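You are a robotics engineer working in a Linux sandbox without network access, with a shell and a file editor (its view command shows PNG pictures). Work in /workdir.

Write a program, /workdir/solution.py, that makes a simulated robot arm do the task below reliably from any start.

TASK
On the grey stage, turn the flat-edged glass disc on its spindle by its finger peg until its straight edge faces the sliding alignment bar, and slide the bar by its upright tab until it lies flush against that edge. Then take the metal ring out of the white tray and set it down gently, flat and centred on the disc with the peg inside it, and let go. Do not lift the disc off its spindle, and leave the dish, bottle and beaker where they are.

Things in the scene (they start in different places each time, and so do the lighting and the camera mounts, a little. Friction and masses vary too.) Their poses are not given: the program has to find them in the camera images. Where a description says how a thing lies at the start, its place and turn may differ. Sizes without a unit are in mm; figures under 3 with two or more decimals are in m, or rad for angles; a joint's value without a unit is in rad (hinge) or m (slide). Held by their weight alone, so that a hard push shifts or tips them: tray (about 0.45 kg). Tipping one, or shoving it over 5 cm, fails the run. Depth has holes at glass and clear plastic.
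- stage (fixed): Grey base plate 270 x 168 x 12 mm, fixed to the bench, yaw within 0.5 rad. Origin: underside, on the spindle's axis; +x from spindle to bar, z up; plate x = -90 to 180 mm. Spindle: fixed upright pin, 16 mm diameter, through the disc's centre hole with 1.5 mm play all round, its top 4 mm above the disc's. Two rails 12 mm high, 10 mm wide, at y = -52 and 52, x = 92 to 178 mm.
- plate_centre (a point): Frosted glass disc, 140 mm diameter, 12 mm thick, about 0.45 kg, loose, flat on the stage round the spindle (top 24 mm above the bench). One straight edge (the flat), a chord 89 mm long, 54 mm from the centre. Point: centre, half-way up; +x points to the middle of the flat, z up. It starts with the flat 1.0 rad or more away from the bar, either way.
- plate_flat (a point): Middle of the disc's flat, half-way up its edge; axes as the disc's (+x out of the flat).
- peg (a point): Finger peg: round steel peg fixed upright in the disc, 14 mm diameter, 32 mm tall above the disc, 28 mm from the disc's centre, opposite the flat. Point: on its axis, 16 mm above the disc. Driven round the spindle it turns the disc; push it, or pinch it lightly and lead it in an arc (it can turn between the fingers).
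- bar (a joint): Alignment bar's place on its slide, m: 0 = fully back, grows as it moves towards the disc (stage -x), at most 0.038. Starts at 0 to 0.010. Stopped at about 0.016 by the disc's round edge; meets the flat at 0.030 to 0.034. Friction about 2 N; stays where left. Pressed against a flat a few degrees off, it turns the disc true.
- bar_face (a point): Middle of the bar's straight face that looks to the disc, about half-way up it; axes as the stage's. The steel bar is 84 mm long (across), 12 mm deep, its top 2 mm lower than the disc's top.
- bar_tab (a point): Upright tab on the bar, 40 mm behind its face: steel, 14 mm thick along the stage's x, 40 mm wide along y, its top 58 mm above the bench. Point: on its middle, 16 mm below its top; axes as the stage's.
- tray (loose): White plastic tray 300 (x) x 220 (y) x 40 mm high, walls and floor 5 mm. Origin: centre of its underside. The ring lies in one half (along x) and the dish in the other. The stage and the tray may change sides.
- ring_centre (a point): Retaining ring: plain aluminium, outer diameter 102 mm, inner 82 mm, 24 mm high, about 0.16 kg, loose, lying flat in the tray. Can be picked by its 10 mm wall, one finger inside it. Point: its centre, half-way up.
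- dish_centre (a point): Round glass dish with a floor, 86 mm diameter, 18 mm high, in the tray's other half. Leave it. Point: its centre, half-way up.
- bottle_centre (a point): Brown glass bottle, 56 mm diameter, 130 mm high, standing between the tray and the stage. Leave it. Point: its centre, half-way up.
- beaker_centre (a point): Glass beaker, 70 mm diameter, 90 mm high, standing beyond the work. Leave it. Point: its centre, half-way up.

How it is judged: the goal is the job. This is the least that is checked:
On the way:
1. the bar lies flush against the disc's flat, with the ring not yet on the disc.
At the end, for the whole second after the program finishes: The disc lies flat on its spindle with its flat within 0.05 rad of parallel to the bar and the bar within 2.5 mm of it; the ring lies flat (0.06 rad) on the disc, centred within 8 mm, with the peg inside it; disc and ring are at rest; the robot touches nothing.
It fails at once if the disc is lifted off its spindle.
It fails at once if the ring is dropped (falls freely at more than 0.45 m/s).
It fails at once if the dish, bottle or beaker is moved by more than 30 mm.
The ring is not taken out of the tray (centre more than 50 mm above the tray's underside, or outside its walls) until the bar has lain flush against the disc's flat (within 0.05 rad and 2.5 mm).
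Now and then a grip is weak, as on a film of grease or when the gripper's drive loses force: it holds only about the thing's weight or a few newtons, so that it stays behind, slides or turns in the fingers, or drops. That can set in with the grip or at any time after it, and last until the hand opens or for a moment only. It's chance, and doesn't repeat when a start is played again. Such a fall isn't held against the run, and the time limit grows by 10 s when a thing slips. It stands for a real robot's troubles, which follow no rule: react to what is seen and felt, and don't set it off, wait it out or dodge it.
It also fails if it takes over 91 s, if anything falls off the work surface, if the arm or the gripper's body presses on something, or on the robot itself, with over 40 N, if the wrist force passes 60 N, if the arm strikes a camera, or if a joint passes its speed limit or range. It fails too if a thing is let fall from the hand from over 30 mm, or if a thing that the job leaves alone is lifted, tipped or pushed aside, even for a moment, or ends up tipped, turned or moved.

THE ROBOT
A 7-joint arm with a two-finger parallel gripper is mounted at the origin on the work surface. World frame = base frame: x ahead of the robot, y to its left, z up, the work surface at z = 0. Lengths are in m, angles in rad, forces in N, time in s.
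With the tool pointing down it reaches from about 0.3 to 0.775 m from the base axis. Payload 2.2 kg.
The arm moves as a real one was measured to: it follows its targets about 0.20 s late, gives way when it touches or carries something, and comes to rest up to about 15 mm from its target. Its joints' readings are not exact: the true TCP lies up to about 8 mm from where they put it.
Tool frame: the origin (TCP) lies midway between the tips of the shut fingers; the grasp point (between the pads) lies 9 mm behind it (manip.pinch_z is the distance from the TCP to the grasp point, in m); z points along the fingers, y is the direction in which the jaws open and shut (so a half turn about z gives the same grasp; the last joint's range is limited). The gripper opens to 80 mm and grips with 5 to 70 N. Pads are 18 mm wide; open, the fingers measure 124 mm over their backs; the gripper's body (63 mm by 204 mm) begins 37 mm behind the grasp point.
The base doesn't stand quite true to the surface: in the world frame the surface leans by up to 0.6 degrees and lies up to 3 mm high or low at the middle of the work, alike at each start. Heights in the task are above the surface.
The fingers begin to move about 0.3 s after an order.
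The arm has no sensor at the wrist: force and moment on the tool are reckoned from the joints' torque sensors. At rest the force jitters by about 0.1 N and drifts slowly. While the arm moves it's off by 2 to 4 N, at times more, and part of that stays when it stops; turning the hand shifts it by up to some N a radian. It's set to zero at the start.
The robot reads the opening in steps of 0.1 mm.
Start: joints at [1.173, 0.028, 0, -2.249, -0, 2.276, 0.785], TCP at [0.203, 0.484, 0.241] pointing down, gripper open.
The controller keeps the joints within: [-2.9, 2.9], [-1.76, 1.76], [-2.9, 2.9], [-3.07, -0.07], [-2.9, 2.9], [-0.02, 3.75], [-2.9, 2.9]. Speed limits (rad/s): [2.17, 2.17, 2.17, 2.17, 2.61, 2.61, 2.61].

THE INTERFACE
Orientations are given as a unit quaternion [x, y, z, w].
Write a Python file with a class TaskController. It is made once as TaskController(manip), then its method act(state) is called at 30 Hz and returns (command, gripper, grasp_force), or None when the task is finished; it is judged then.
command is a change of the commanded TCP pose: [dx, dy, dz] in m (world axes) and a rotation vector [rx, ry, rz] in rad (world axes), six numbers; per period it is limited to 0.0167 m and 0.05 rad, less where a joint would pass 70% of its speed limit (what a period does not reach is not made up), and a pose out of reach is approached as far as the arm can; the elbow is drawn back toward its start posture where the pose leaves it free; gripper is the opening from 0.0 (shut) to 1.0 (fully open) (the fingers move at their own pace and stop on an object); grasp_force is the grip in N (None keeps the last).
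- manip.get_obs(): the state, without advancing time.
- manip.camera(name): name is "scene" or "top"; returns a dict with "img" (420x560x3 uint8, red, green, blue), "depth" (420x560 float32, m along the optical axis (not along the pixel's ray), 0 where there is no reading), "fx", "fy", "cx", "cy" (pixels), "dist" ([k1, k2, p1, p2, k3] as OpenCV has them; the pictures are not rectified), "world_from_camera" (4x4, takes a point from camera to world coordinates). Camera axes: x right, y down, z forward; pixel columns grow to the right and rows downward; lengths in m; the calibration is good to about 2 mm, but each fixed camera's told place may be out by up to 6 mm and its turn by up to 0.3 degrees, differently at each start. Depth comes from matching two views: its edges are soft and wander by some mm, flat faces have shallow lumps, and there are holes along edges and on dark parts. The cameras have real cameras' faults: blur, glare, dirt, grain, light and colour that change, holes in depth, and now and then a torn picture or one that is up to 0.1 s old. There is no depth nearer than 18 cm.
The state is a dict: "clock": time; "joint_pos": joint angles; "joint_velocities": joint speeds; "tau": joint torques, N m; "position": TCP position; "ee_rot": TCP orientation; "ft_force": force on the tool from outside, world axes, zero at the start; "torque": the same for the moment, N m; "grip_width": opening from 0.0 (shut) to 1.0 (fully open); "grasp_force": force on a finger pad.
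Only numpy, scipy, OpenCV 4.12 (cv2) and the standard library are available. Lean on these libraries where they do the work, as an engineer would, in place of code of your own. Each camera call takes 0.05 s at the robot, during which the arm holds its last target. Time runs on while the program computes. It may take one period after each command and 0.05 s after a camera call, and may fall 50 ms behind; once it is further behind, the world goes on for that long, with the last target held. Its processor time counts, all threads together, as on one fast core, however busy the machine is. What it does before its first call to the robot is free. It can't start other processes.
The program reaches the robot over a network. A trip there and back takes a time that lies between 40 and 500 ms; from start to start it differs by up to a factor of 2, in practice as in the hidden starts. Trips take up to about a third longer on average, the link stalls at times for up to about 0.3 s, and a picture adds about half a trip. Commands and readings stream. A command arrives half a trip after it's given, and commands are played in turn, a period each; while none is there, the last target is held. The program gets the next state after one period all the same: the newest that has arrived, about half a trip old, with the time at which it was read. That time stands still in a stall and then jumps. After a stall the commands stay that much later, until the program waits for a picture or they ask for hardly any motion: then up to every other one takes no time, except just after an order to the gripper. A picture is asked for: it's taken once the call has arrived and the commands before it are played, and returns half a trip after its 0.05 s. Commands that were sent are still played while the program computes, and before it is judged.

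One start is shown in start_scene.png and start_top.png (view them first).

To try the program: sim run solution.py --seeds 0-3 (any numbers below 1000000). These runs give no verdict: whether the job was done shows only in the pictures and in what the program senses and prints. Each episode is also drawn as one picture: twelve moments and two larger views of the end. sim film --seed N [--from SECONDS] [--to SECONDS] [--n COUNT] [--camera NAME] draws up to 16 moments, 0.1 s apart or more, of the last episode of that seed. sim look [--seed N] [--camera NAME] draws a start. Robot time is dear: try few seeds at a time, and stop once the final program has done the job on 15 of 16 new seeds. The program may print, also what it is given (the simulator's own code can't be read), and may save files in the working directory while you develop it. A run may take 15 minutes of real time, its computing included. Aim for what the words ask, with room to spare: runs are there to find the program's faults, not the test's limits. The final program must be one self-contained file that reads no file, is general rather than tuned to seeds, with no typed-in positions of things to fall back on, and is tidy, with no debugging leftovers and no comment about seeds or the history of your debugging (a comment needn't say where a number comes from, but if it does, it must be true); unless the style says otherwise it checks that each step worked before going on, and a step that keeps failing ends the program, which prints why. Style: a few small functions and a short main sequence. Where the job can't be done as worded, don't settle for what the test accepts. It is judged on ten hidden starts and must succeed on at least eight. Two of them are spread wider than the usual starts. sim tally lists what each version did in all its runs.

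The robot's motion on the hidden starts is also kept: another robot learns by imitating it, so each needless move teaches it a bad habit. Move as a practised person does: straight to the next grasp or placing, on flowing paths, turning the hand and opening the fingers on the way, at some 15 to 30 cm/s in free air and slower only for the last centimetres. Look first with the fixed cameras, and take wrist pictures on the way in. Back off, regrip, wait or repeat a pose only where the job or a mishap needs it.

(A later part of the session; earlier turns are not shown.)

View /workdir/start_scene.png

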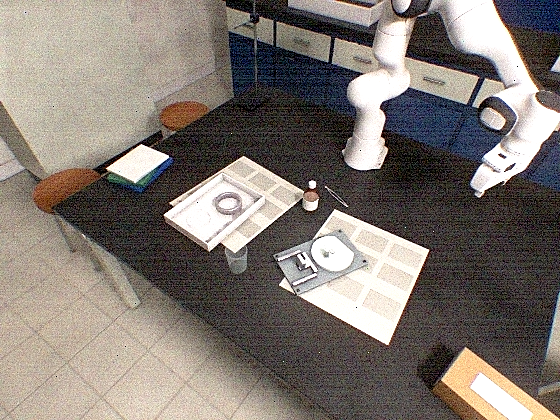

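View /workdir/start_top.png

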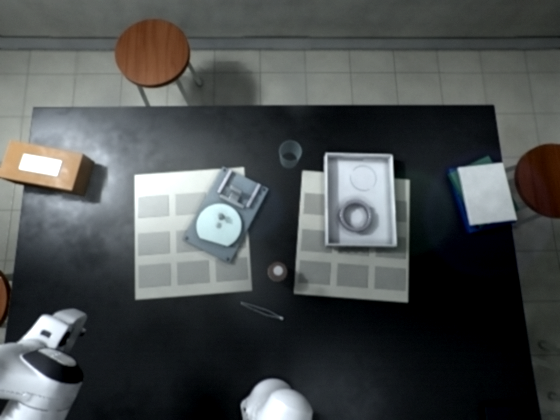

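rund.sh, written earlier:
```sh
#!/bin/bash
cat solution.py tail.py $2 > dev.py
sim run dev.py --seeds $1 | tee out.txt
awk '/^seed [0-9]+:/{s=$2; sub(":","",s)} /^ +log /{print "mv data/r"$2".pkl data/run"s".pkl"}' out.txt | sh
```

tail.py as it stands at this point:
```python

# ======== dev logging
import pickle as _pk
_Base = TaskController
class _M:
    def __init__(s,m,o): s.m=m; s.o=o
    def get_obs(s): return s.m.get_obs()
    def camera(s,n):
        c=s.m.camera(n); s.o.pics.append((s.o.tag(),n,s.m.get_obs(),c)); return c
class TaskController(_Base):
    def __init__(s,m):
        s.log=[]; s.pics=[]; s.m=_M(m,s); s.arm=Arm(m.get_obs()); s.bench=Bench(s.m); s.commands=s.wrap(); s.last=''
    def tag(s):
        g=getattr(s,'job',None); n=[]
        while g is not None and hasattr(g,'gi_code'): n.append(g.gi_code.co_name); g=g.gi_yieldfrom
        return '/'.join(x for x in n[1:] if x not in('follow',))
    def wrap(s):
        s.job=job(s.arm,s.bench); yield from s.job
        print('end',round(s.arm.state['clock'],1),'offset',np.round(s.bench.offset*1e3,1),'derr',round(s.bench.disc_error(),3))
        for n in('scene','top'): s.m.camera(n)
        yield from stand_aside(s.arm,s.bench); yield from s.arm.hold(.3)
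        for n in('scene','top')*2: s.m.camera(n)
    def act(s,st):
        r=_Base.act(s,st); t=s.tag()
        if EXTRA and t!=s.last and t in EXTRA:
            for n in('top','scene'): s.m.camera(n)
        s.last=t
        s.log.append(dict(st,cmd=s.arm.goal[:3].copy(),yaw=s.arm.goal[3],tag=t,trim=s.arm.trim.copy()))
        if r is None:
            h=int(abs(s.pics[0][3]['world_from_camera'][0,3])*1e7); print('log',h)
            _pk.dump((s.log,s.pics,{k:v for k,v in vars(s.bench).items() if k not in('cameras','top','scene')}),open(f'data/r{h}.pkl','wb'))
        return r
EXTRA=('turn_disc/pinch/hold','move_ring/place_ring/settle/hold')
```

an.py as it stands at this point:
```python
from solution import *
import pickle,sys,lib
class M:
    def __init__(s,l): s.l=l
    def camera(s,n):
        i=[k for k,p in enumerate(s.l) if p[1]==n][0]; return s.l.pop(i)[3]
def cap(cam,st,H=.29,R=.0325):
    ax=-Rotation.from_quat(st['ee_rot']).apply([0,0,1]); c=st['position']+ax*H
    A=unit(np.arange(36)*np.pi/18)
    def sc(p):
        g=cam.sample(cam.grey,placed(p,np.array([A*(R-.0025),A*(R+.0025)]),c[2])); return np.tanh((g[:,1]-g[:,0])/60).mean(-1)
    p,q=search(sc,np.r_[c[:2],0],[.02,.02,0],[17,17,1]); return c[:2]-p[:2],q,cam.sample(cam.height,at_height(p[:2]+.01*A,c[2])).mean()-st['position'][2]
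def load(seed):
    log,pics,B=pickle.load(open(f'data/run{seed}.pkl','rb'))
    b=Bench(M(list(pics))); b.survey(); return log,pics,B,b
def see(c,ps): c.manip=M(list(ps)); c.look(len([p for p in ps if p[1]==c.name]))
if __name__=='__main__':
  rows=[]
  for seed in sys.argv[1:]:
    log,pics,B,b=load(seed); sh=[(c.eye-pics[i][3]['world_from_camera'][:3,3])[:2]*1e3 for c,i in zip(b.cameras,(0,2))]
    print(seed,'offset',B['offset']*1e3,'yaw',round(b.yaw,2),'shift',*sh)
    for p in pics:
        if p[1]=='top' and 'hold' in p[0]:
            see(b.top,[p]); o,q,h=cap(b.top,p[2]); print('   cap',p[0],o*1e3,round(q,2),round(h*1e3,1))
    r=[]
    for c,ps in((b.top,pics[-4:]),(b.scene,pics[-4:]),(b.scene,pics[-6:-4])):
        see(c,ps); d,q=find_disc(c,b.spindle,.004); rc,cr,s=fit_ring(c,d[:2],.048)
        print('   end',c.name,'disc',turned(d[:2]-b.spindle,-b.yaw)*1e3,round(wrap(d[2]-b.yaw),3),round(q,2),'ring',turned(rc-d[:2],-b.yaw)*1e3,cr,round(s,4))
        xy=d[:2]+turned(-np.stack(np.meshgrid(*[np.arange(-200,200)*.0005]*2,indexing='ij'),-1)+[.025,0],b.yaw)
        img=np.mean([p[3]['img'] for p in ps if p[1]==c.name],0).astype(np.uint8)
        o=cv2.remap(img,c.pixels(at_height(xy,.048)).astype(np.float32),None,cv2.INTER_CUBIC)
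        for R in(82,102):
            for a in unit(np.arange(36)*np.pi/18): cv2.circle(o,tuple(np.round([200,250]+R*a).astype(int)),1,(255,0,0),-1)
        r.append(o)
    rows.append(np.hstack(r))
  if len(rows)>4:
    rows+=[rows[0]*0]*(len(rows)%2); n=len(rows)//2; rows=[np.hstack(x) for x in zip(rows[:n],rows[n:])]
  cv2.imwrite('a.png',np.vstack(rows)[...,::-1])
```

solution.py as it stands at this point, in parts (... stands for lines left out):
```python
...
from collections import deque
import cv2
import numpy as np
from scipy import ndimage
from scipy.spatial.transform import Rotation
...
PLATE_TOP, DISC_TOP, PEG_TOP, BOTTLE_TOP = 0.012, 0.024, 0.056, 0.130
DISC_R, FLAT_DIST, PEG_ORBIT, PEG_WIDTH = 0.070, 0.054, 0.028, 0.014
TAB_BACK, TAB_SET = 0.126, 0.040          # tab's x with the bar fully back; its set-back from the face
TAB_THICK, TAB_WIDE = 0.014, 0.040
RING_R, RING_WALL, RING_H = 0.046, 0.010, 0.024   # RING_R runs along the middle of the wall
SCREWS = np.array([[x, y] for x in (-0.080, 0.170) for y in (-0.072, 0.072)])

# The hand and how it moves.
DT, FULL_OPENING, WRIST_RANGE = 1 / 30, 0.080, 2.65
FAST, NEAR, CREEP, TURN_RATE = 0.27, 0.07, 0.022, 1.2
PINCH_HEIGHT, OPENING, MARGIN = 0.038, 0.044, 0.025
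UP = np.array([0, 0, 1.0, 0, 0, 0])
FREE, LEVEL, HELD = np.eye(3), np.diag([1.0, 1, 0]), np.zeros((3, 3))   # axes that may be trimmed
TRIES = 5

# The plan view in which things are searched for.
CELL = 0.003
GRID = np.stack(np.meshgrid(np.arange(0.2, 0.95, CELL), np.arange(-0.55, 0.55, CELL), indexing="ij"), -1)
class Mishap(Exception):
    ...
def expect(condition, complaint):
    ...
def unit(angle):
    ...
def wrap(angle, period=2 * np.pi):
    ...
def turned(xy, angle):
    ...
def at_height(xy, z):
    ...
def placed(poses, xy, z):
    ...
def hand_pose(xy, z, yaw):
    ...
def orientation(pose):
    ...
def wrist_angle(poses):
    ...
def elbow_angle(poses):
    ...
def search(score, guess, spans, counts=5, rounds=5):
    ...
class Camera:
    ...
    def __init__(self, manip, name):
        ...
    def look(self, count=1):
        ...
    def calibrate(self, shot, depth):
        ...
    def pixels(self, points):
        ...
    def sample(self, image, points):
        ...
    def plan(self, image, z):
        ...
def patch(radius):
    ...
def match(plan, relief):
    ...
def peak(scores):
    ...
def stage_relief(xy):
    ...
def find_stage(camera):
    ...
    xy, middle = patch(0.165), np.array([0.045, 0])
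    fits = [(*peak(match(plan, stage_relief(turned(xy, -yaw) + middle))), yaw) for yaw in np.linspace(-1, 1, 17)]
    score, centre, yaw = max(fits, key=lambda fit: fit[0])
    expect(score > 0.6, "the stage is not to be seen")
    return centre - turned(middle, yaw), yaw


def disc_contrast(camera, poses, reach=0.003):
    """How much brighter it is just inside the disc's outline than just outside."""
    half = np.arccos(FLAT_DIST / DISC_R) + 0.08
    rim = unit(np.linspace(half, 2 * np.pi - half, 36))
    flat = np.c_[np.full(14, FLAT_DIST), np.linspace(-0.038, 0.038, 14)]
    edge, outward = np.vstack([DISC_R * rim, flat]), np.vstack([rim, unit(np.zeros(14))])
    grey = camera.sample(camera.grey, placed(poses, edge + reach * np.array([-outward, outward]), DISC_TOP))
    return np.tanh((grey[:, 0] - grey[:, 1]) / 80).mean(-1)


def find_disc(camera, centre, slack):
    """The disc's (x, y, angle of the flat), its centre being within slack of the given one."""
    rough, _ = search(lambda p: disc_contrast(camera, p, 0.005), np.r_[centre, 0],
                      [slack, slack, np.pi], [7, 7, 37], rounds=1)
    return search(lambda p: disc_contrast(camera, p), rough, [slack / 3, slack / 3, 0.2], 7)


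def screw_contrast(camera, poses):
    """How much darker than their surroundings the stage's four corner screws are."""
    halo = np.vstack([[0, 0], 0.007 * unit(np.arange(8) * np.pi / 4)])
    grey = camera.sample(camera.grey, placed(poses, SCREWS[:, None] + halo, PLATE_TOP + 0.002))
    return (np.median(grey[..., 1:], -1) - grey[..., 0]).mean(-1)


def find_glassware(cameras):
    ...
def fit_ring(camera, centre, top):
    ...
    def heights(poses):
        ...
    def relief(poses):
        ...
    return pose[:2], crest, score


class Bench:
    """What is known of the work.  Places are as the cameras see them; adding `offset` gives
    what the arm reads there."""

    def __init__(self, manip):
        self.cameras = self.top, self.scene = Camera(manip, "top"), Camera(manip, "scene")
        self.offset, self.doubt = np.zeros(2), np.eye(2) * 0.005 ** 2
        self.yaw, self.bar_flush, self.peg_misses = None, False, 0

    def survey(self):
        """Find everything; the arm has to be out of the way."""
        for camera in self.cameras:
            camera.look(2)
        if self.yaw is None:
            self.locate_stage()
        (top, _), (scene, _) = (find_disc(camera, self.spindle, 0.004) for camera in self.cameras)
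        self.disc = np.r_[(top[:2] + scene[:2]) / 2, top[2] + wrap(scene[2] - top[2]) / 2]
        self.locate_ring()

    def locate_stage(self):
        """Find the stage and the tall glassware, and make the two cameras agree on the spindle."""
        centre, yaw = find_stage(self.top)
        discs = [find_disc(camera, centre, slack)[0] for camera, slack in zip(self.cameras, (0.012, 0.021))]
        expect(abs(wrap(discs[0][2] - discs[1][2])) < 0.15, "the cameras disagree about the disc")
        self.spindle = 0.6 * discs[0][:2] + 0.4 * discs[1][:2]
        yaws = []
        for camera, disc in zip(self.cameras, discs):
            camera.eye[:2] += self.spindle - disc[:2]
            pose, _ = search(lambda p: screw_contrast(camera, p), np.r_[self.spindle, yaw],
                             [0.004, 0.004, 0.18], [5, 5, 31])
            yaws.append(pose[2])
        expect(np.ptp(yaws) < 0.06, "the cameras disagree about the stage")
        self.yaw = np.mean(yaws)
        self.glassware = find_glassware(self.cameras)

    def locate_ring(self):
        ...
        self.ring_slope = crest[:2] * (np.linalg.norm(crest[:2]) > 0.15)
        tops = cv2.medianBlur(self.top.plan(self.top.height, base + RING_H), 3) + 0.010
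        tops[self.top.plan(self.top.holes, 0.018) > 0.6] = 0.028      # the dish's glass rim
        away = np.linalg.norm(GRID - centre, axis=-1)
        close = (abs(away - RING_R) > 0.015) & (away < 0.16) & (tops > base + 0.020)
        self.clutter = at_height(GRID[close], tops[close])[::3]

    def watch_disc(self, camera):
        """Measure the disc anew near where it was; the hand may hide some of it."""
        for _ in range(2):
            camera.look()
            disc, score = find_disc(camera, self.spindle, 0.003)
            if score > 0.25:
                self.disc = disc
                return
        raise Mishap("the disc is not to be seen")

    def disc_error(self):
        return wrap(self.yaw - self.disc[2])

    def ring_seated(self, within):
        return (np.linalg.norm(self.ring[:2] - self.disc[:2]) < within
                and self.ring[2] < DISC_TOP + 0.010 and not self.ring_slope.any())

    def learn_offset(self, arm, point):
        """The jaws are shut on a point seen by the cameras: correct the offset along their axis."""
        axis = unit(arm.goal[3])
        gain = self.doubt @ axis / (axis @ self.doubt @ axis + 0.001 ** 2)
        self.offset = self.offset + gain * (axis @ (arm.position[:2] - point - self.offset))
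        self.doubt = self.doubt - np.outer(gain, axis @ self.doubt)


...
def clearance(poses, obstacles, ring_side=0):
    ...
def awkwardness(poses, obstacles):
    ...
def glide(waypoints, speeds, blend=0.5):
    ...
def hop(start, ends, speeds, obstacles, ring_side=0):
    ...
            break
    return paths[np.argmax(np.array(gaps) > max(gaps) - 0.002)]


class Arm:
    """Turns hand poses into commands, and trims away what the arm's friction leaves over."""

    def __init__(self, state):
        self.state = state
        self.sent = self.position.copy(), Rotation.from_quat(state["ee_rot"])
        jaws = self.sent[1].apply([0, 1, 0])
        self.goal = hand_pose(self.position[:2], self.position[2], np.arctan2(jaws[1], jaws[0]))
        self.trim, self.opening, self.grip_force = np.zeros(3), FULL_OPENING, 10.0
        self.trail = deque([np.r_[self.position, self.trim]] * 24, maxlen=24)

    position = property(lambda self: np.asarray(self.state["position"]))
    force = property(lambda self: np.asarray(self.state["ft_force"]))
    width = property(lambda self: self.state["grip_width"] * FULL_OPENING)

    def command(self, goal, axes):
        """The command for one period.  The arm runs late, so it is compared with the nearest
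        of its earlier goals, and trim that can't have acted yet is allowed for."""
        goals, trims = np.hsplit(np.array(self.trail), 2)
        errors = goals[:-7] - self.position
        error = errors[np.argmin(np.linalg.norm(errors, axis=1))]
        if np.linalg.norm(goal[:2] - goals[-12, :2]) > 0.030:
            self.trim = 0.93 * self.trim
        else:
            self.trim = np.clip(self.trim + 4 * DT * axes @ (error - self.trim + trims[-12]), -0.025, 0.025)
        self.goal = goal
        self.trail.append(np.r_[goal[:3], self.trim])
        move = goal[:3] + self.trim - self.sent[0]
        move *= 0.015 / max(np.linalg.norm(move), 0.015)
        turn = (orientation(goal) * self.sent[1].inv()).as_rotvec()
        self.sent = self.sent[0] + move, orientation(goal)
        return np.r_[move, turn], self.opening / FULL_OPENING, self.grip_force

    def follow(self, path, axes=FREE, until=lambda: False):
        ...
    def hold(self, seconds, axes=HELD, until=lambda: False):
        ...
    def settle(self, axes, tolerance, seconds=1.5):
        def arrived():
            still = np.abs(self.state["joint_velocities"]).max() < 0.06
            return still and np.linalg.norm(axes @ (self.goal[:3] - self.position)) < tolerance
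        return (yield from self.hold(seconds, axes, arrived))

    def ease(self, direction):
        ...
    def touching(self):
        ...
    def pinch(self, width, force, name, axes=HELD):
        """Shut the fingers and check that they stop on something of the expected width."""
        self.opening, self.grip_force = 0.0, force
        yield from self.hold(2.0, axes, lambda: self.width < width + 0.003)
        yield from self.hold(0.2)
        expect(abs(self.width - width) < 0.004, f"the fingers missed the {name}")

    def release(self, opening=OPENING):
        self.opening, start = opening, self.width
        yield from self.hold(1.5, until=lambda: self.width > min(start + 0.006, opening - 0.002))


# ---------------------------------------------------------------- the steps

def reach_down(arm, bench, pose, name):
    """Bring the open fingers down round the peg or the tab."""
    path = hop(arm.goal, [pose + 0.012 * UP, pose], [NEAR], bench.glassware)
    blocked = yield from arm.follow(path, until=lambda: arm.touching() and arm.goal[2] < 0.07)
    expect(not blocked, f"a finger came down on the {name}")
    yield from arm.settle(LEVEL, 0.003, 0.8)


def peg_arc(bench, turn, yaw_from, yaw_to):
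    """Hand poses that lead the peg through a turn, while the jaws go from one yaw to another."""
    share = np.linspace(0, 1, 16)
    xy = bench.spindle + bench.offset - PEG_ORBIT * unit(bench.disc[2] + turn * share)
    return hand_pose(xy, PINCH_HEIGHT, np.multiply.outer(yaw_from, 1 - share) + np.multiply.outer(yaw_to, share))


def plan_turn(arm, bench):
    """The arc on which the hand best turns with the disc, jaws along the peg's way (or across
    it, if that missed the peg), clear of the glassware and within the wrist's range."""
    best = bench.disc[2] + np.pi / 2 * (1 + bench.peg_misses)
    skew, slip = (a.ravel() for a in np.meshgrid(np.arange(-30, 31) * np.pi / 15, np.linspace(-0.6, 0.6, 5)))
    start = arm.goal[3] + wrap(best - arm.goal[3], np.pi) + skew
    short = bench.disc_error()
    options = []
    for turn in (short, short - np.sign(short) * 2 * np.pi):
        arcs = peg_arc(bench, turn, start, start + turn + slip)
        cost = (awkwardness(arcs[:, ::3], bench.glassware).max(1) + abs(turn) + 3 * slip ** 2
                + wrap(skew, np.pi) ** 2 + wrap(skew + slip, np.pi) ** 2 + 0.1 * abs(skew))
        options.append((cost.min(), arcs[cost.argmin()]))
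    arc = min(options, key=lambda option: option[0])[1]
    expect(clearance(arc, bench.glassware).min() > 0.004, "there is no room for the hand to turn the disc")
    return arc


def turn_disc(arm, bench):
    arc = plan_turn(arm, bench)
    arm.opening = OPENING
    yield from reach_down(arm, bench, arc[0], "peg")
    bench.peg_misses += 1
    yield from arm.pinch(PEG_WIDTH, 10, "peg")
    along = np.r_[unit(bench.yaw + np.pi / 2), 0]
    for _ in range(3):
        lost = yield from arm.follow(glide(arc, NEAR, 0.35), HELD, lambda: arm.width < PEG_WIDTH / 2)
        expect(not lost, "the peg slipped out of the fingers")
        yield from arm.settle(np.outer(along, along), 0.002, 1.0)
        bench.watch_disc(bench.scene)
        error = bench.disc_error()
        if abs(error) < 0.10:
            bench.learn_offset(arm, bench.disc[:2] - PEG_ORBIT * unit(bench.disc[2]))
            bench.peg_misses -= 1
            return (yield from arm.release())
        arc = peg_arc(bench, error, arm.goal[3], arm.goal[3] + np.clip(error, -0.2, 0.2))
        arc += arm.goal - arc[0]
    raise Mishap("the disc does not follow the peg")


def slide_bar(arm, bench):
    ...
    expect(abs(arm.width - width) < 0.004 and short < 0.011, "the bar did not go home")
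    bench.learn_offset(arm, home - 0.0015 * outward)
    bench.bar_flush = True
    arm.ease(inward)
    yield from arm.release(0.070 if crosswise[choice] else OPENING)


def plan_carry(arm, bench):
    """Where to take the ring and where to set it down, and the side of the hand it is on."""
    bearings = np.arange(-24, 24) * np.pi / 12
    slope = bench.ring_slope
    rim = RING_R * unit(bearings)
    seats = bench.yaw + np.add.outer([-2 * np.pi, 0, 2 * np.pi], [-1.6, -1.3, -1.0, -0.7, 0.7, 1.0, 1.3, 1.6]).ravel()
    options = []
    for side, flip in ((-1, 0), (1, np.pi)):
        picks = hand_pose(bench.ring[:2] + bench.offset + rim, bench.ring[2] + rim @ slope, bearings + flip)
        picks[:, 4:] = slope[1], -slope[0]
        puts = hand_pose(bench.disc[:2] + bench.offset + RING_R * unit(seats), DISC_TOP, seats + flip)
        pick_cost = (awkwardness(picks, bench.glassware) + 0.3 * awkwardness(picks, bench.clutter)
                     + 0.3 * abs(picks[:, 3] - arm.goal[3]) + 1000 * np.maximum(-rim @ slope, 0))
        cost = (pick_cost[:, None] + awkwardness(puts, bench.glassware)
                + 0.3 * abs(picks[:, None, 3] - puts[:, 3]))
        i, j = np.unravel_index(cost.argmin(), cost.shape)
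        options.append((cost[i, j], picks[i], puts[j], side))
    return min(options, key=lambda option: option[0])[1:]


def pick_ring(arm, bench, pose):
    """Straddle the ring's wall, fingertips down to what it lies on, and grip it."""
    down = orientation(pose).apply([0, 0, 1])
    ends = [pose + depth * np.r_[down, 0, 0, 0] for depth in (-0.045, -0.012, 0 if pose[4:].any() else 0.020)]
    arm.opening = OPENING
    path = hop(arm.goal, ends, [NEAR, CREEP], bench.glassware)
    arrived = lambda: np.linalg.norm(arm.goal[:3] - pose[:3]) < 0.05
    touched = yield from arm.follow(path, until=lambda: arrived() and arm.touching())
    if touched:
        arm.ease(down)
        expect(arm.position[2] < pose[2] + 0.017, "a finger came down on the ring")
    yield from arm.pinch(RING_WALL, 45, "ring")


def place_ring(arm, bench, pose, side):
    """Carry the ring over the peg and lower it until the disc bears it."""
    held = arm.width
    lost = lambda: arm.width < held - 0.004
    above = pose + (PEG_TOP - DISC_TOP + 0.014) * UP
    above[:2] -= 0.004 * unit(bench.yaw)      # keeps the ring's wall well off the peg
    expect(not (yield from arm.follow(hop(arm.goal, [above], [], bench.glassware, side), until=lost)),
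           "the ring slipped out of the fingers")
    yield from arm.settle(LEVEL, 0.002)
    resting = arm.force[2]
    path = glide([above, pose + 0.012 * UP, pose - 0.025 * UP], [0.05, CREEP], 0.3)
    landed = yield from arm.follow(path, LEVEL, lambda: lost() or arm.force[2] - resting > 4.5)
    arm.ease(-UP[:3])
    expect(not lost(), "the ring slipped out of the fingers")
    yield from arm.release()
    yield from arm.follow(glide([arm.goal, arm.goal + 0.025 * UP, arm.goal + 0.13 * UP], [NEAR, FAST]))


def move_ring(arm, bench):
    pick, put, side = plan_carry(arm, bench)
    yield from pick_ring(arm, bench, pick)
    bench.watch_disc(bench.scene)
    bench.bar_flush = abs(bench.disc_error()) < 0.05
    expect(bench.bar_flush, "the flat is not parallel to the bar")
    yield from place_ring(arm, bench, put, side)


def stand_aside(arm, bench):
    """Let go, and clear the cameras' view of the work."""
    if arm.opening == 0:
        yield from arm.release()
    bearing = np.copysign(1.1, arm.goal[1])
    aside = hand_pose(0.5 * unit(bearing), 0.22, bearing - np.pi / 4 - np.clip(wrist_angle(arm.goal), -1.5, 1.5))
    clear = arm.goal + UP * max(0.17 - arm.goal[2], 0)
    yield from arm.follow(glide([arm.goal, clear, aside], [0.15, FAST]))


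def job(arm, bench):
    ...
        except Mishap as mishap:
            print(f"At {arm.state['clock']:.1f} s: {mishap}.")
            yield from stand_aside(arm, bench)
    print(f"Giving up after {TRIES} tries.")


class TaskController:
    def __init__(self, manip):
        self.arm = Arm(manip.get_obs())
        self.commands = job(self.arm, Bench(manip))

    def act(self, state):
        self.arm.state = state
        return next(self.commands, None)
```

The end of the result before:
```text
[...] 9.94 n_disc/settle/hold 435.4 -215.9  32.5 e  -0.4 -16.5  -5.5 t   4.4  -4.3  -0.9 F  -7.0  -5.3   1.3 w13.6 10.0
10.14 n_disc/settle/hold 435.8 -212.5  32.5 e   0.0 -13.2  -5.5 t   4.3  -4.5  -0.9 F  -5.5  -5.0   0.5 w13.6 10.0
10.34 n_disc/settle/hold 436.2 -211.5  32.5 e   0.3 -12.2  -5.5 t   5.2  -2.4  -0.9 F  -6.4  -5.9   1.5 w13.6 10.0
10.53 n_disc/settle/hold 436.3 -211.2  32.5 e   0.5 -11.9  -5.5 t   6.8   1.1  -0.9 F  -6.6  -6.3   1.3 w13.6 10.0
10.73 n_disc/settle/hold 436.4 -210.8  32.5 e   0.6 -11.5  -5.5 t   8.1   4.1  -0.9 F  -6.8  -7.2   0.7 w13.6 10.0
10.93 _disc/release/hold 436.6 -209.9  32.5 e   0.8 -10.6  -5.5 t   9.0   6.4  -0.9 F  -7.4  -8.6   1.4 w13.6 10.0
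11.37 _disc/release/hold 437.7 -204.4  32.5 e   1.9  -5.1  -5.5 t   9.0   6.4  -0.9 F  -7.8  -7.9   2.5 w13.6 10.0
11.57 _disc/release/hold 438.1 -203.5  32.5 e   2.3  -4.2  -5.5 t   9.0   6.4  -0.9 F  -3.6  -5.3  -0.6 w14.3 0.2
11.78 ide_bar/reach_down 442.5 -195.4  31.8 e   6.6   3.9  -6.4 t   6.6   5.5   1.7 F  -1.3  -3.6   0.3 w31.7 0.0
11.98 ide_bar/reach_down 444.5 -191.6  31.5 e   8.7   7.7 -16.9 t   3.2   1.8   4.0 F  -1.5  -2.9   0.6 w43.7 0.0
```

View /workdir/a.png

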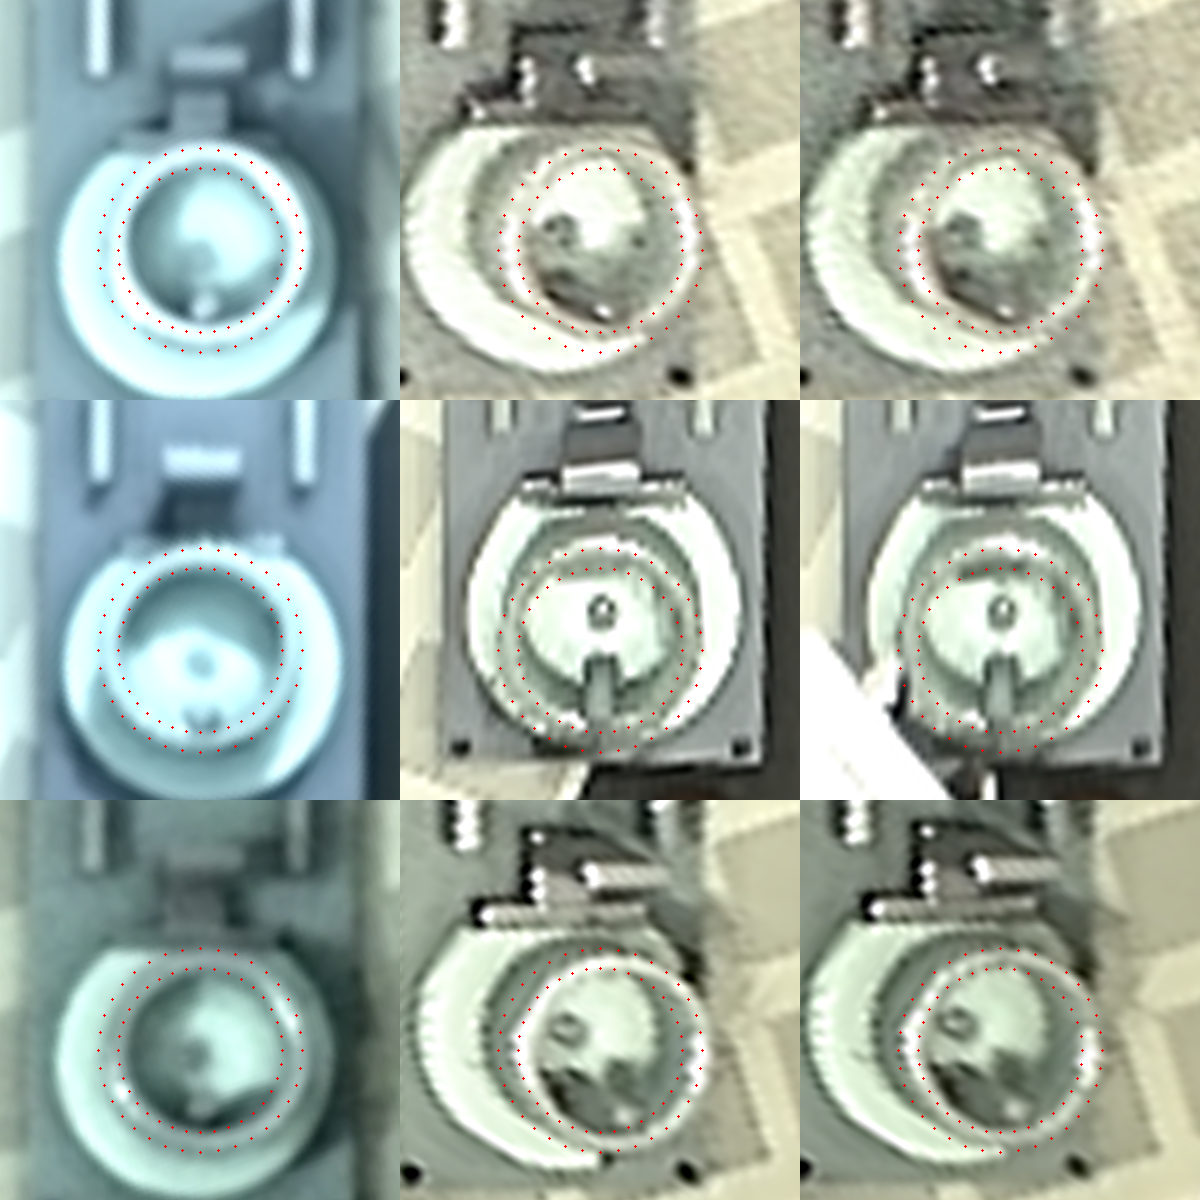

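```bash
cd /workdir; cat > fr.py <<'E'
import pickle,numpy as np,sys
from scipy.signal import lfilter
np.set_printoptions(precision=2,suppress=True,linewidth=160)
def ik(p):
    r=np.hypot(p[:,0],p[:,1])-.088; z=p[:,2]+.107+.1122-.333
    a,b=np.hypot(.316,.0825),np.hypot(.384,.0825); d=np.hypot(r,z)
    up=np.arctan2(z,r)+np.arccos((a*a+d*d-b*b)/(2*a*d)); el=np.arccos((d*d-a*a-b*b)/(2*a*b))
    return np.c_[np.arctan2(p[:,1],p[:,0]),up,el,up-el],a
for seed in sys.argv[1:]:
    log,pics,B=pickle.load(open(f'data/run{seed}.pkl','rb'))
    P=np.array([l['position'] for l in log]); S=np.array([l['cmd']+l['trim'] for l in log]); t=np.array([l['clock'] for l in log])
    q,a=ik(S); v=np.linalg.norm(np.gradient(S,axis=0),axis=1)*30
    free=np.array([l['grasp_force']<.5 or 'place' in l['tag'] for l in log])
    D=10; 
    vm=np.array([v[max(0,i-22):i+1].max() for i in range(len(v))]); ok=free&(vm<.09)
    Sd=np.roll(S,D,0); e=(Sd-P); az=q[:,0]; er=e[:,0]*np.cos(az)+e[:,1]*np.sin(az); et=-e[:,0]*np.sin(az)+e[:,1]*np.cos(az)
    vz=np.abs(np.roll(S,7,0)-np.roll(S,16,0))
    for w in(.002,.005,.01,.02,.04):
        s=np.zeros_like(q)
        for i in range(1,len(q)): d=q[i]-q[i-1]; s[i]=np.sign(d)+(s[i-1]-np.sign(d))*np.exp(-abs(d)/w)
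        s=np.roll(s,D,0); r=np.hypot(S[:,0],S[:,1]); z=S[:,2]-.333
        ex,ez=a*np.cos(q[:,1]),a*np.sin(q[:,1])
        Ar=np.c_[-z*s[:,1],(z-ez)*s[:,2],.219*s[:,3],np.ones(len(z))]; Az=np.c_[r*s[:,1],-(r-ex)*s[:,2],.088*s[:,3]]
        okr=ok&(vz[:,:2].max(1)<.004); okz=ok&(vz[:,2]<.004)
        A=np.vstack([np.c_[Ar,0*z][okr],np.c_[Az,0*z,1+0*z][okz]]); y=np.r_[er[okr],e[okz,2]]
        c=np.linalg.lstsq(A,y,rcond=None)[0]; At=np.c_[r*s[:,0],1+0*r][okr]; ct=np.linalg.lstsq(At,et[okr],rcond=None)[0]
        print(seed,w,c*1e3,'rms %.1f->%.1f'%(np.sqrt(np.mean(y**2))*1e3,np.std(y-A@c)*1e3),ct*1e3,'%.1f->%.1f'%(np.sqrt(np.mean(et[okr]**2))*1e3,np.std(et[okr]-At@ct)*1e3))
E
python3 fr.py 0 1 2
```

```text
0 0.002 [ -22.02   -4.04 -163.91  -27.81    2.65] rms 117.5->113.2 [ 35.54 -10.24] 70.7->68.0
0 0.005 [ -31.01  -21.51 -203.29  -28.72    0.37] rms 117.5->112.1 [79.17 -1.19] 70.7->66.6
0 0.01 [  -9.95    9.87 -380.77  -49.97   -7.51] rms 117.5->108.2 [101.17   4.43] 70.7->66.0
0 0.02 [  47.96  120.89 -792.79 -133.33  -35.9 ] rms 117.5->95.6 [54.39 -3.83] 70.7->67.5
0 0.04 [  171.91   255.02 -1278.83  -239.31   -56.62] rms 117.5->73.8 [30.48 -8.33] 70.7->68.3
1 0.002 [-0.15  0.19 -6.76  6.06 -0.74] rms 7.5->5.9 [-0.96 -1.04] 7.1->7.0
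1 0.005 [  0.9    2.67 -12.98   5.22  -0.96] rms 7.5->5.8 [-2.49 -0.78] 7.1->7.0
1 0.01 [  1.65   6.47 -28.62   2.18  -2.18] rms 7.5->5.4 [-2.97 -0.61] 7.1->7.0
1 0.02 [ -4.05   1.95 -50.8   -1.28  -4.82] rms 7.5->4.6 [-1.94 -0.74] 7.1->7.0
1 0.04 [-10.24  -1.89 -61.59  -3.74  -7.68] rms 7.5->3.9 [-1.25 -0.87] 7.1->7.0
2 0.002 [ -78.17  -79.42 -177.71  -18.29    3.33] rms 119.2->113.1 [35.47 -3.48] 72.2->70.3
2 0.005 [ -27.56  -22.37 -355.55  -37.93   -3.31] rms 119.2->110.3 [70.07  5.81] 72.2->69.3
2 0.01 [  -9.84   34.31 -632.24  -96.08  -27.15] rms 119.2->102.5 [77.9   8.97] 72.2->69.1
2 0.02 [   26.08    94.18 -1004.85  -182.47   -58.62] rms 119.2->89.7 [105.77  19.59] 72.2->68.6
2 0.04 [   88.84   146.68 -1375.39  -240.6    -67.04] rms 119.2->76.5 [87.33 14.24] 72.2->69.0
```

```bash
cd /workdir; sed -i 's/ok=free&(vm<.09)/ok=free\&(vm<.09); ok[:40]=False/' fr.py; python3 fr.py 0 1 2
```

```text
0 0.002 [4.38 7.42 1.86 6.74 0.18] rms 5.9->2.3 [ 0.82 -1.08] 1.3->0.6
0 0.005 [3.45 7.53 0.14 6.08 0.12] rms 5.9->2.4 [ 1.29 -0.97] 1.3->0.6
0 0.01 [ 3.21  8.7  -1.28  5.05 -0.28] rms 5.9->2.4 [ 0.92 -1.  ] 1.3->0.7
0 0.02 [ 4.43 10.89 -3.64  3.63 -0.71] rms 5.9->2.4 [ 0.35 -1.1 ] 1.3->0.7
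0 0.04 [ 6.29 11.13 -0.93  4.07  0.01] rms 5.9->2.7 [ 0.22 -1.12] 1.3->0.7
1 0.002 [0.92 3.82 1.23 6.81 0.02] rms 5.9->2.1 [2.6  0.15] 1.6->1.2
1 0.005 [ 1.04  5.68  1.23  5.95 -0.48] rms 5.9->2.0 [ 3.27 -0.12] 1.6->1.3
1 0.01 [ 1.72  8.08  0.9   4.93 -1.01] rms 5.9->2.0 [ 2.8  -0.18] 1.6->1.4
1 0.02 [ 1.08  6.86  6.16  5.83 -0.78] rms 5.9->2.1 [ 2.35 -0.15] 1.6->1.4
1 0.04 [-1.55  1.39  7.1   7.42 -0.54] rms 5.9->2.4 [ 2.09 -0.1 ] 1.6->1.4
2 0.002 [ 1.16  3.77 -3.54  6.49  1.  ] rms 5.8->2.2 [3.73 0.22] 1.6->1.0
2 0.005 [ 1.18  4.82 -5.94  5.51  0.54] rms 5.8->2.2 [4.11 0.24] 1.6->1.0
2 0.01 [ 1.84  6.47 -9.71  4.04 -0.06] rms 5.8->2.2 [4.2  0.31] 1.6->1.1
2 0.02 [  2.15   6.17 -12.85   3.26  -0.3 ] rms 5.8->2.3 [5.7  0.87] 1.6->1.0
2 0.04 [ -0.7    0.44 -13.7    4.56  -0.21] rms 5.8->2.4 [3.91 0.33] 1.6->1.1
```

```bash
cd /workdir; python3 - <<'E'
s=open('solution.py').read()
def rep(a,b,new):
    global s
    i=s.index(a); j=s.index(b,i); s=s[:i]+new+s[j:]
def sub(a,b):
    global s
    assert a in s,a
    s=s.replace(a,b)
sub("PINCH_HEIGHT, OPENING, MARGIN = 0.038, 0.044, 0.025","""PINCH_HEIGHT, OPENING, MARGIN = 0.040, 0.052, 0.025
SAG = 0.008                               # friction leaves the arm this far short when it comes down
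CAP_R, CAP_BACK = 0.0325, 0.290           # the black cap on the wrist, on the tool's axis""")
sub("0.27, 0.07, 0.022, 1.2","0.27, 0.07, 0.025, 1.2")
rep("def find_disc","def screw_contrast",'''def find_disc(cameras, centre, slack, angle=0.0, swing=np.pi):
    """The disc's (x, y, angle of the flat), within slack of a centre and swing of an angle."""
    def contrast(poses, reach=0.003):
        return np.mean([disc_contrast(camera, poses, reach) for camera in cameras], 0)

    rough, _ = search(lambda poses: contrast(poses, 0.005), np.r_[centre, angle], [slack, slack, swing],
                      [3 + 2 * int(slack / 0.006)] * 2 + [3 + 2 * int(swing / 0.18)], rounds=1)
    pose, score = search(contrast, rough, [slack / 3, slack / 3, 0.2], [5, 5, 9])
    expect(score > 0.25, "the disc is not to be seen")
    return pose


def find_cap(camera, expected):
    """Where the camera sees the wrist's cap, at the height where the arm expects it, and how clearly."""
    edge = np.multiply.outer(CAP_R + np.array([-0.0025, 0.0025]), unit(np.arange(36) * np.pi / 18))

    def contrast(poses):
        grey = camera.sample(camera.grey, placed(poses, edge, expected[2]))
        return np.tanh((grey[:, 1] - grey[:, 0]) / 60).mean(-1)

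    pose, score = search(contrast, np.r_[expected[:2], 0], [0.018, 0.018, 0], [15, 15, 1])
    return pose[:2], score


''')
sub("def disc_contrast(camera, poses, reach=0.003)","def disc_contrast(camera, poses, reach)")
rep("        (top, _), (scene, _)","        self.locate_ring()","        self.locate_disc(self.cameras)\n")
sub("find_disc(camera, centre, slack)[0] for","find_disc([camera], centre, slack) for")
rep("    def watch_disc","    def disc_error",'''    def locate_disc(self, cameras):
        """Measure the disc in the latest pictures; the flush bar leaves it little room to turn."""
        self.disc = find_disc(cameras, self.spindle, 0.004, self.yaw, 0.2 if self.bar_flush else np.pi)

''')
rep("    def learn_offset","# ------",'''    def learn_offset(self, direction, difference, noise):
        """Weigh in a difference between the arm's reading and the cameras', along one direction."""
        gain = self.doubt @ direction / (direction @ self.doubt @ direction + noise ** 2)
        self.offset = self.offset + gain * (direction @ (difference - self.offset))
        self.doubt = self.doubt - np.outer(gain, direction @ self.doubt)


''')
sub('''    def __init__(self, state):
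        self.state = state
        self.sent = self.position.copy(), Rotation.from_quat(state["ee_rot"])
''','''    def __init__(self, manip):
        self.manip, self.past = manip, deque(maxlen=20)
        self.sense(manip.get_obs())
        self.sent = self.position.copy(), Rotation.from_quat(self.state["ee_rot"])
''')
sub("self.trim, self.opening, self.grip_force = np.zeros(3), FULL_OPENING, 10.0","self.trim, self.sag, self.opening, self.grip_force = np.zeros(3), 0.0, FULL_OPENING, 10.0")
sub('''    def command(self, goal, axes):''','''    def sense(self, state):
        self.state = state
        self.past.append(np.r_[state["clock"], state["position"]])

    def still(self, speed=0.004):
        """Whether the hand has been slower than this for the last fifth of a second."""
        earlier = [p for p in self.past if p[0] <= self.past[-1][0] - 0.2]
        change = self.past[-1] - (earlier or self.past)[-1]
        return np.linalg.norm(change[1:]) < speed * change[0]

    def command(self, goal, axes):''')
sub('''        self.goal = goal
        self.trail.append(np.r_[goal[:3], self.trim])
        move = goal[:3] + self.trim - self.sent[0]
''','''        self.sag = np.clip(self.sag + 0.4 * (self.goal[2] - goal[2]), 0, SAG)
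        self.goal = goal
        self.trail.append(np.r_[goal[:3], self.trim])
        move = goal[:3] + self.trim + self.sag * np.r_[goal[:2], 0] / np.hypot(*goal[:2]) - self.sent[0]
''')
rep("        def arrived():\n            still","    def ease",'''        def arrived():
            return self.still(0.008) and np.linalg.norm(axes @ (self.goal[:3] - self.position)) < tolerance
        yield from self.hold(seconds, axes, arrived)

''')
rep("    def pinch","    def release",'''    def shut(self, force):
        self.opening, self.grip_force = 0.0, force
        yield from self.hold(2 * DT)

    def confirm_grip(self, width, name):
        """Wait for the shutting fingers, and check that they stop on something of this width."""
        yield from self.hold(2.0, until=lambda: self.width < width + 0.003)
        yield from self.hold(0.15)
        expect(abs(self.width - width) < 0.004, f"the fingers missed the {name}")

''')
rep("def reach_down","def peg_arc",'''def reach_down(arm, bench, pose, name):
    """Bring the open fingers down round the peg or the tab."""
    path = hop(arm.goal, [pose + 0.030 * UP, pose], [NEAR], bench.glassware)
    blocked = yield from arm.follow(path, until=lambda: arm.touching() and arm.goal[2] < 0.06)
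    expect(not blocked, f"a finger came down on the {name}")


def snap(arm, *cameras):
    """Take pictures, and the arm's state that goes with them."""
    for camera in cameras:
        camera.look()
    arm.sense(arm.manip.get_obs())


def sight_wrist(arm, bench):
    """Compare where the arm reads its wrist with where the top camera sees it."""
    snap(arm, bench.top)
    expected = arm.position - Rotation.from_quat(arm.state["ee_rot"]).apply([0, 0, CAP_BACK])
    seen, score = find_cap(bench.top, expected)
    if score > 0.55:
        for direction in np.eye(2):
            bench.learn_offset(direction, expected[:2] - seen, 0.0028)


''')
rep("def turn_disc","def plan_carry",'''def lead_peg(arm, bench, arc):
    """Follow the arc, and go on slowly until the arm, which the disc holds back, is at its end."""
    heading = arc[-1, :2] - arc[-2, :2]
    heading = np.r_[heading / np.linalg.norm(heading), 0]
    onward = [arc[-1] + np.r_[distance * heading, 0, 0, 0] for distance in (0.005, 0.025)]
    lost = lambda: arm.width < PEG_WIDTH / 2
    there = lambda: abs(arm.goal[3] - arc[-1, 3]) < 0.01 and (arc[-1, :3] - arm.position) @ heading < 0.003
    path = glide([*arc, *onward], [NEAR] * (len(arc) - 1) + [0.030, 0.008], 0.35)
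    yield from arm.follow(path, HELD, lambda: lost() or there())
    expect(not lost(), "the peg slipped out of the fingers")
    yield from arm.settle(HELD, 1.0)
    snap(arm, bench.scene)
    bench.locate_disc([bench.scene])
    peg = bench.disc[:2] - PEG_ORBIT * unit(bench.disc[2])
    bench.learn_offset(unit(arm.goal[3]), arm.position[:2] - peg, 0.001)
    return heading


def turn_disc(arm, bench):
    arc = plan_turn(arm, bench)
    arm.opening, planned = OPENING, bench.offset
    yield from reach_down(arm, bench, arc[0], "peg")
    yield from arm.settle(LEVEL, 0.004, 0.8)
    sight_wrist(arm, bench)
    arc[:, :2] += bench.offset - planned
    if np.linalg.norm(arc[0, :2] - arm.position[:2]) > 0.004:
        yield from arm.follow(glide([arm.goal, arc[0]], NEAR, 0.2), LEVEL)
        yield from arm.settle(LEVEL, 0.003, 0.8)
    bench.peg_misses += 1
    yield from arm.shut(10)
    yield from arm.confirm_grip(PEG_WIDTH, "peg")
    for _ in range(3):
        heading = yield from lead_peg(arm, bench, arc)
        arm.ease(heading)
        error = bench.disc_error()
        if abs(error) < 0.10:
            bench.peg_misses -= 1
            return (yield from arm.release())
        arc = peg_arc(bench, error, arm.goal[3], arm.goal[3] + np.clip(error, -0.2, 0.2))
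    raise Mishap("the disc does not follow the peg")


def slide_bar(arm, bench):
    outward = unit(bench.yaw)
    home = bench.spindle + (FLAT_DIST + TAB_SET) * outward
    yaws = bench.yaw + np.arange(-4, 5) * np.pi / 2
    crosswise = np.arange(-4, 5) % 2
    poses = hand_pose(bench.spindle + bench.offset + (TAB_BACK - 0.007) * outward, PINCH_HEIGHT, yaws)
    choice = np.argmin(awkwardness(poses, bench.glassware) + crosswise + 0.1 * abs(yaws - arm.goal[3]))
    width, arm.opening = (TAB_WIDE, FULL_OPENING) if crosswise[choice] else (TAB_THICK, 0.070)
    yield from reach_down(arm, bench, poses[choice], "tab")
    yield from arm.shut(25)
    yield from arm.confirm_grip(width, "tab")

    inward, resting = -np.r_[outward, 0], arm.force
    near, beyond = (hand_pose(home + bench.offset + d * outward, arm.goal[2], arm.goal[3]) for d in (-0.004, -0.045))
    to_go = lambda: (arm.position[:2] - home - bench.offset) @ outward
    stopped = lambda: to_go() < 0.008 and arm.still() and (resting - arm.force) @ inward > 7
    pressed = yield from arm.follow(glide([arm.goal, near, beyond], [NEAR, CREEP], 0.3), HELD, stopped)
    arm.ease(inward)
    expect(pressed and abs(arm.width - width) < 0.004, "the bar did not go home")
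    bench.learn_offset(unit(arm.goal[3]), arm.position[:2] - home + 0.0015 * outward, 0.001)
    bench.bar_flush = True
    yield from arm.release(FULL_OPENING if crosswise[choice] else OPENING)


''')
rep("def pick_ring","def stand_aside",'''def pick_ring(arm, bench, pose):
    """Straddle the ring's wall, fingertips down to what it lies on, and grip it."""
    down = orientation(pose).apply([0, 0, 1])
    ends = [pose + depth * np.r_[down, 0, 0, 0] for depth in (-0.055, -0.015, 0 if pose[4:].any() else 0.025)]
    arm.opening = OPENING
    path = hop(arm.goal, ends, [NEAR, CREEP], bench.glassware)
    if (yield from arm.follow(path, until=lambda: arm.touching() and np.linalg.norm(arm.goal[:3] - pose[:3]) < 0.05)):
        arm.ease(down)
        expect(arm.position[2] < pose[2] + 0.017, "a finger came down on the ring")
    yield from arm.shut(45)
    snap(arm, *bench.cameras)
    bench.locate_disc(bench.cameras)
    bench.bar_flush = abs(bench.disc_error()) < 0.05
    expect(bench.bar_flush, "the flat is not parallel to the bar")
    yield from arm.confirm_grip(RING_WALL, "ring")


def place_ring(arm, bench, pose, side):
    """Carry the ring over the peg, lower it until the disc bears it, and let go."""
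    lost = lambda: arm.width < RING_WALL / 2
    above = pose + (PEG_TOP - DISC_TOP + 0.012) * UP
    for lean in (0.003, 0.010):
        above[:2] = pose[:2] - lean * unit(bench.yaw)      # keeps the ring's wall off the peg
        yield from arm.follow(hop(arm.goal, [above], [], bench.glassware, side), until=lost)
        expect(not lost(), "the ring slipped out of the fingers")
        yield from arm.settle(LEVEL, 0.003)
        resting, early = arm.force[2], lambda: arm.position[2] - pose[2]
        borne = lambda: arm.still(0.008) and arm.force[2] - resting > (10 if early() > 0.007 else 3)
        path = glide([above, pose + 0.008 * UP, pose - 0.025 * UP], [0.045, CREEP], 0.3)
        yield from arm.follow(path, LEVEL, lambda: lost() or borne())
        arm.ease(-UP[:3])
        expect(not lost(), "the ring slipped out of the fingers")
        if early() < 0.024:
            break
    yield from arm.release(0.044)
    yield from arm.follow(glide([arm.goal, arm.goal + 0.025 * UP, arm.goal + 0.13 * UP], [0.10, FAST]))


def move_ring(arm, bench):
    pick, put, side = plan_carry(arm, bench)
    yield from pick_ring(arm, bench, pick)
    put[:2] = bench.disc[:2] + bench.offset - side * RING_R * unit(put[3])
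    put[2] += arm.position[2] - pick[2]
    yield from place_ring(arm, bench, put, side)


''')
sub("Arm(manip.get_obs())","Arm(manip)"); sub("self.arm.state = state\n        return","self.arm.sense(state)\n        return")
open('solution.py','w').write(s)
t=open('tail.py').read().replace("Arm(m.get_obs())","Arm(m)").replace("EXTRA=('turn_disc/pinch/hold','move_ring/place_ring/settle/hold')","EXTRA=()")
t=t.replace("EXTRA=()",'''EXTRA=()
_lo=Bench.learn_offset
def _l(s,d,diff,n): _lo(s,d,diff,n); print('  learn',np.round(d,2),round(d@diff*1e3,1),'->',np.round(s.offset*1e3,1),'derr',round(s.disc_error(),3))
Bench.learn_offset=_l
''')
open('tail.py','w').write(t)
t=open('an.py').read().replace("d,q=find_disc(c,b.spindle,.004)","d,q=find_disc([c],b.spindle,.004,b.yaw,.2),0").replace("rc-d[:2]","rc-B['disc'][:2]").replace("xy=d[:2]+","xy=B['disc'][:2]+")
open('an.py','w').write(t)
E
./rund.sh 0,2,3,4
```

```text
seed 0: ran (34.87 s, 0.29 s of it while the program computed)
  peaks (forces smoothed over 0.04 s; joint_speed as a share of its limit): {'wrist_N': 10.53, 'joint_speed': 0.43}
  printed:
      learn [1. 0.] 2.4 -> [1.8 0. ] derr 1.624
      learn [0. 1.] 0.3 -> [1.8 0.2] derr 1.624
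      learn [0.47 0.88] -3.6 -> [-0.  -3.3] derr 0.1
      learn [0.38 0.93] -5.3 -> [ 0.1 -4.5] derr 0.019
      learn [ 0.88 -0.47] 7.5 -> [ 4.2 -6.4] derr 0.019
    Done: the bar is flush and the ring is seated.
    end 29.9 offset [ 4.2 -6.4] derr -0.003
    log 3224155
seed 2: ran (35.77 s, 0.25 s of it while the program computed)
  peaks (forces smoothed over 0.04 s; joint_speed as a share of its limit): {'wrist_N': 11.86, 'joint_speed': 0.55}
  printed:
      learn [1. 0.] -3.2 -> [-2.4  0. ] derr -2.833
      learn [0. 1.] -4.5 -> [-2.4 -3.4] derr -2.833
      learn [-0.4  -0.92] 9.4 -> [-4.3 -7.6] derr 0.022
      learn [-0.92  0.4 ] -2.3 -> [-1.8 -8.7] derr 0.022
    Done: the bar is flush and the ring is seated.
    end 31.2 offset [-1.8 -8.7] derr -0.025
    log 3161723
seed 3: ran (36.33 s, 0.34 s of it while the program computed)
  peaks (forces smoothed over 0.04 s; joint_speed as a share of its limit): {'wrist_N': 16.91, 'joint_speed': 0.58}
  printed:
      learn [1. 0.] -1.1 -> [-0.9  0. ] derr -2.814
      learn [0. 1.] 2.4 -> [-0.9  1.8] derr -2.814
      learn [ 0.08 -1.  ] -3.5 -> [-1.   3.2] derr -0.146
      learn [-0.06 -1.  ] -4.6 -> [-0.4  3.9] derr -0.056
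      learn [-1.   -0.08] -4.7 -> [3.7 3.9] derr -0.056
    Done: the bar is flush and the ring is seated.
    end 31.3 offset [3.7 3.9] derr -0.016
    log 3291964
seed 4: ran (34.74 s, 0.17 s of it while the program computed)
  peaks (forces smoothed over 0.04 s; joint_speed as a share of its limit): {'wrist_N': 12.37, 'joint_speed': 0.51}
  printed:
      learn [1. 0.] 6.4 -> [4.9 0. ] derr -2.861
      learn [0. 1.] 0.8 -> [4.9 0.6] derr -2.861
      learn [-0.41 -0.91] 5.2 -> [ 2.2 -5.5] derr 0.016
      learn [-0.91  0.41] -10.8 -> [ 7.3 -7.8] derr 0.016
    Done: the bar is flush and the ring is seated.
    end 30.0 offset [ 7.3 -7.8] derr -0.022
    log 3058119
seed 0 drawn, picture: /workdir/pics/film_16_0.png
seed 2 drawn, picture: /workdir/pics/film_16_2.png
seed 3 drawn, picture: /workdir/pics/film_16_3.png
seed 4 drawn, picture: /workdir/pics/film_16_4.png
4 run
```

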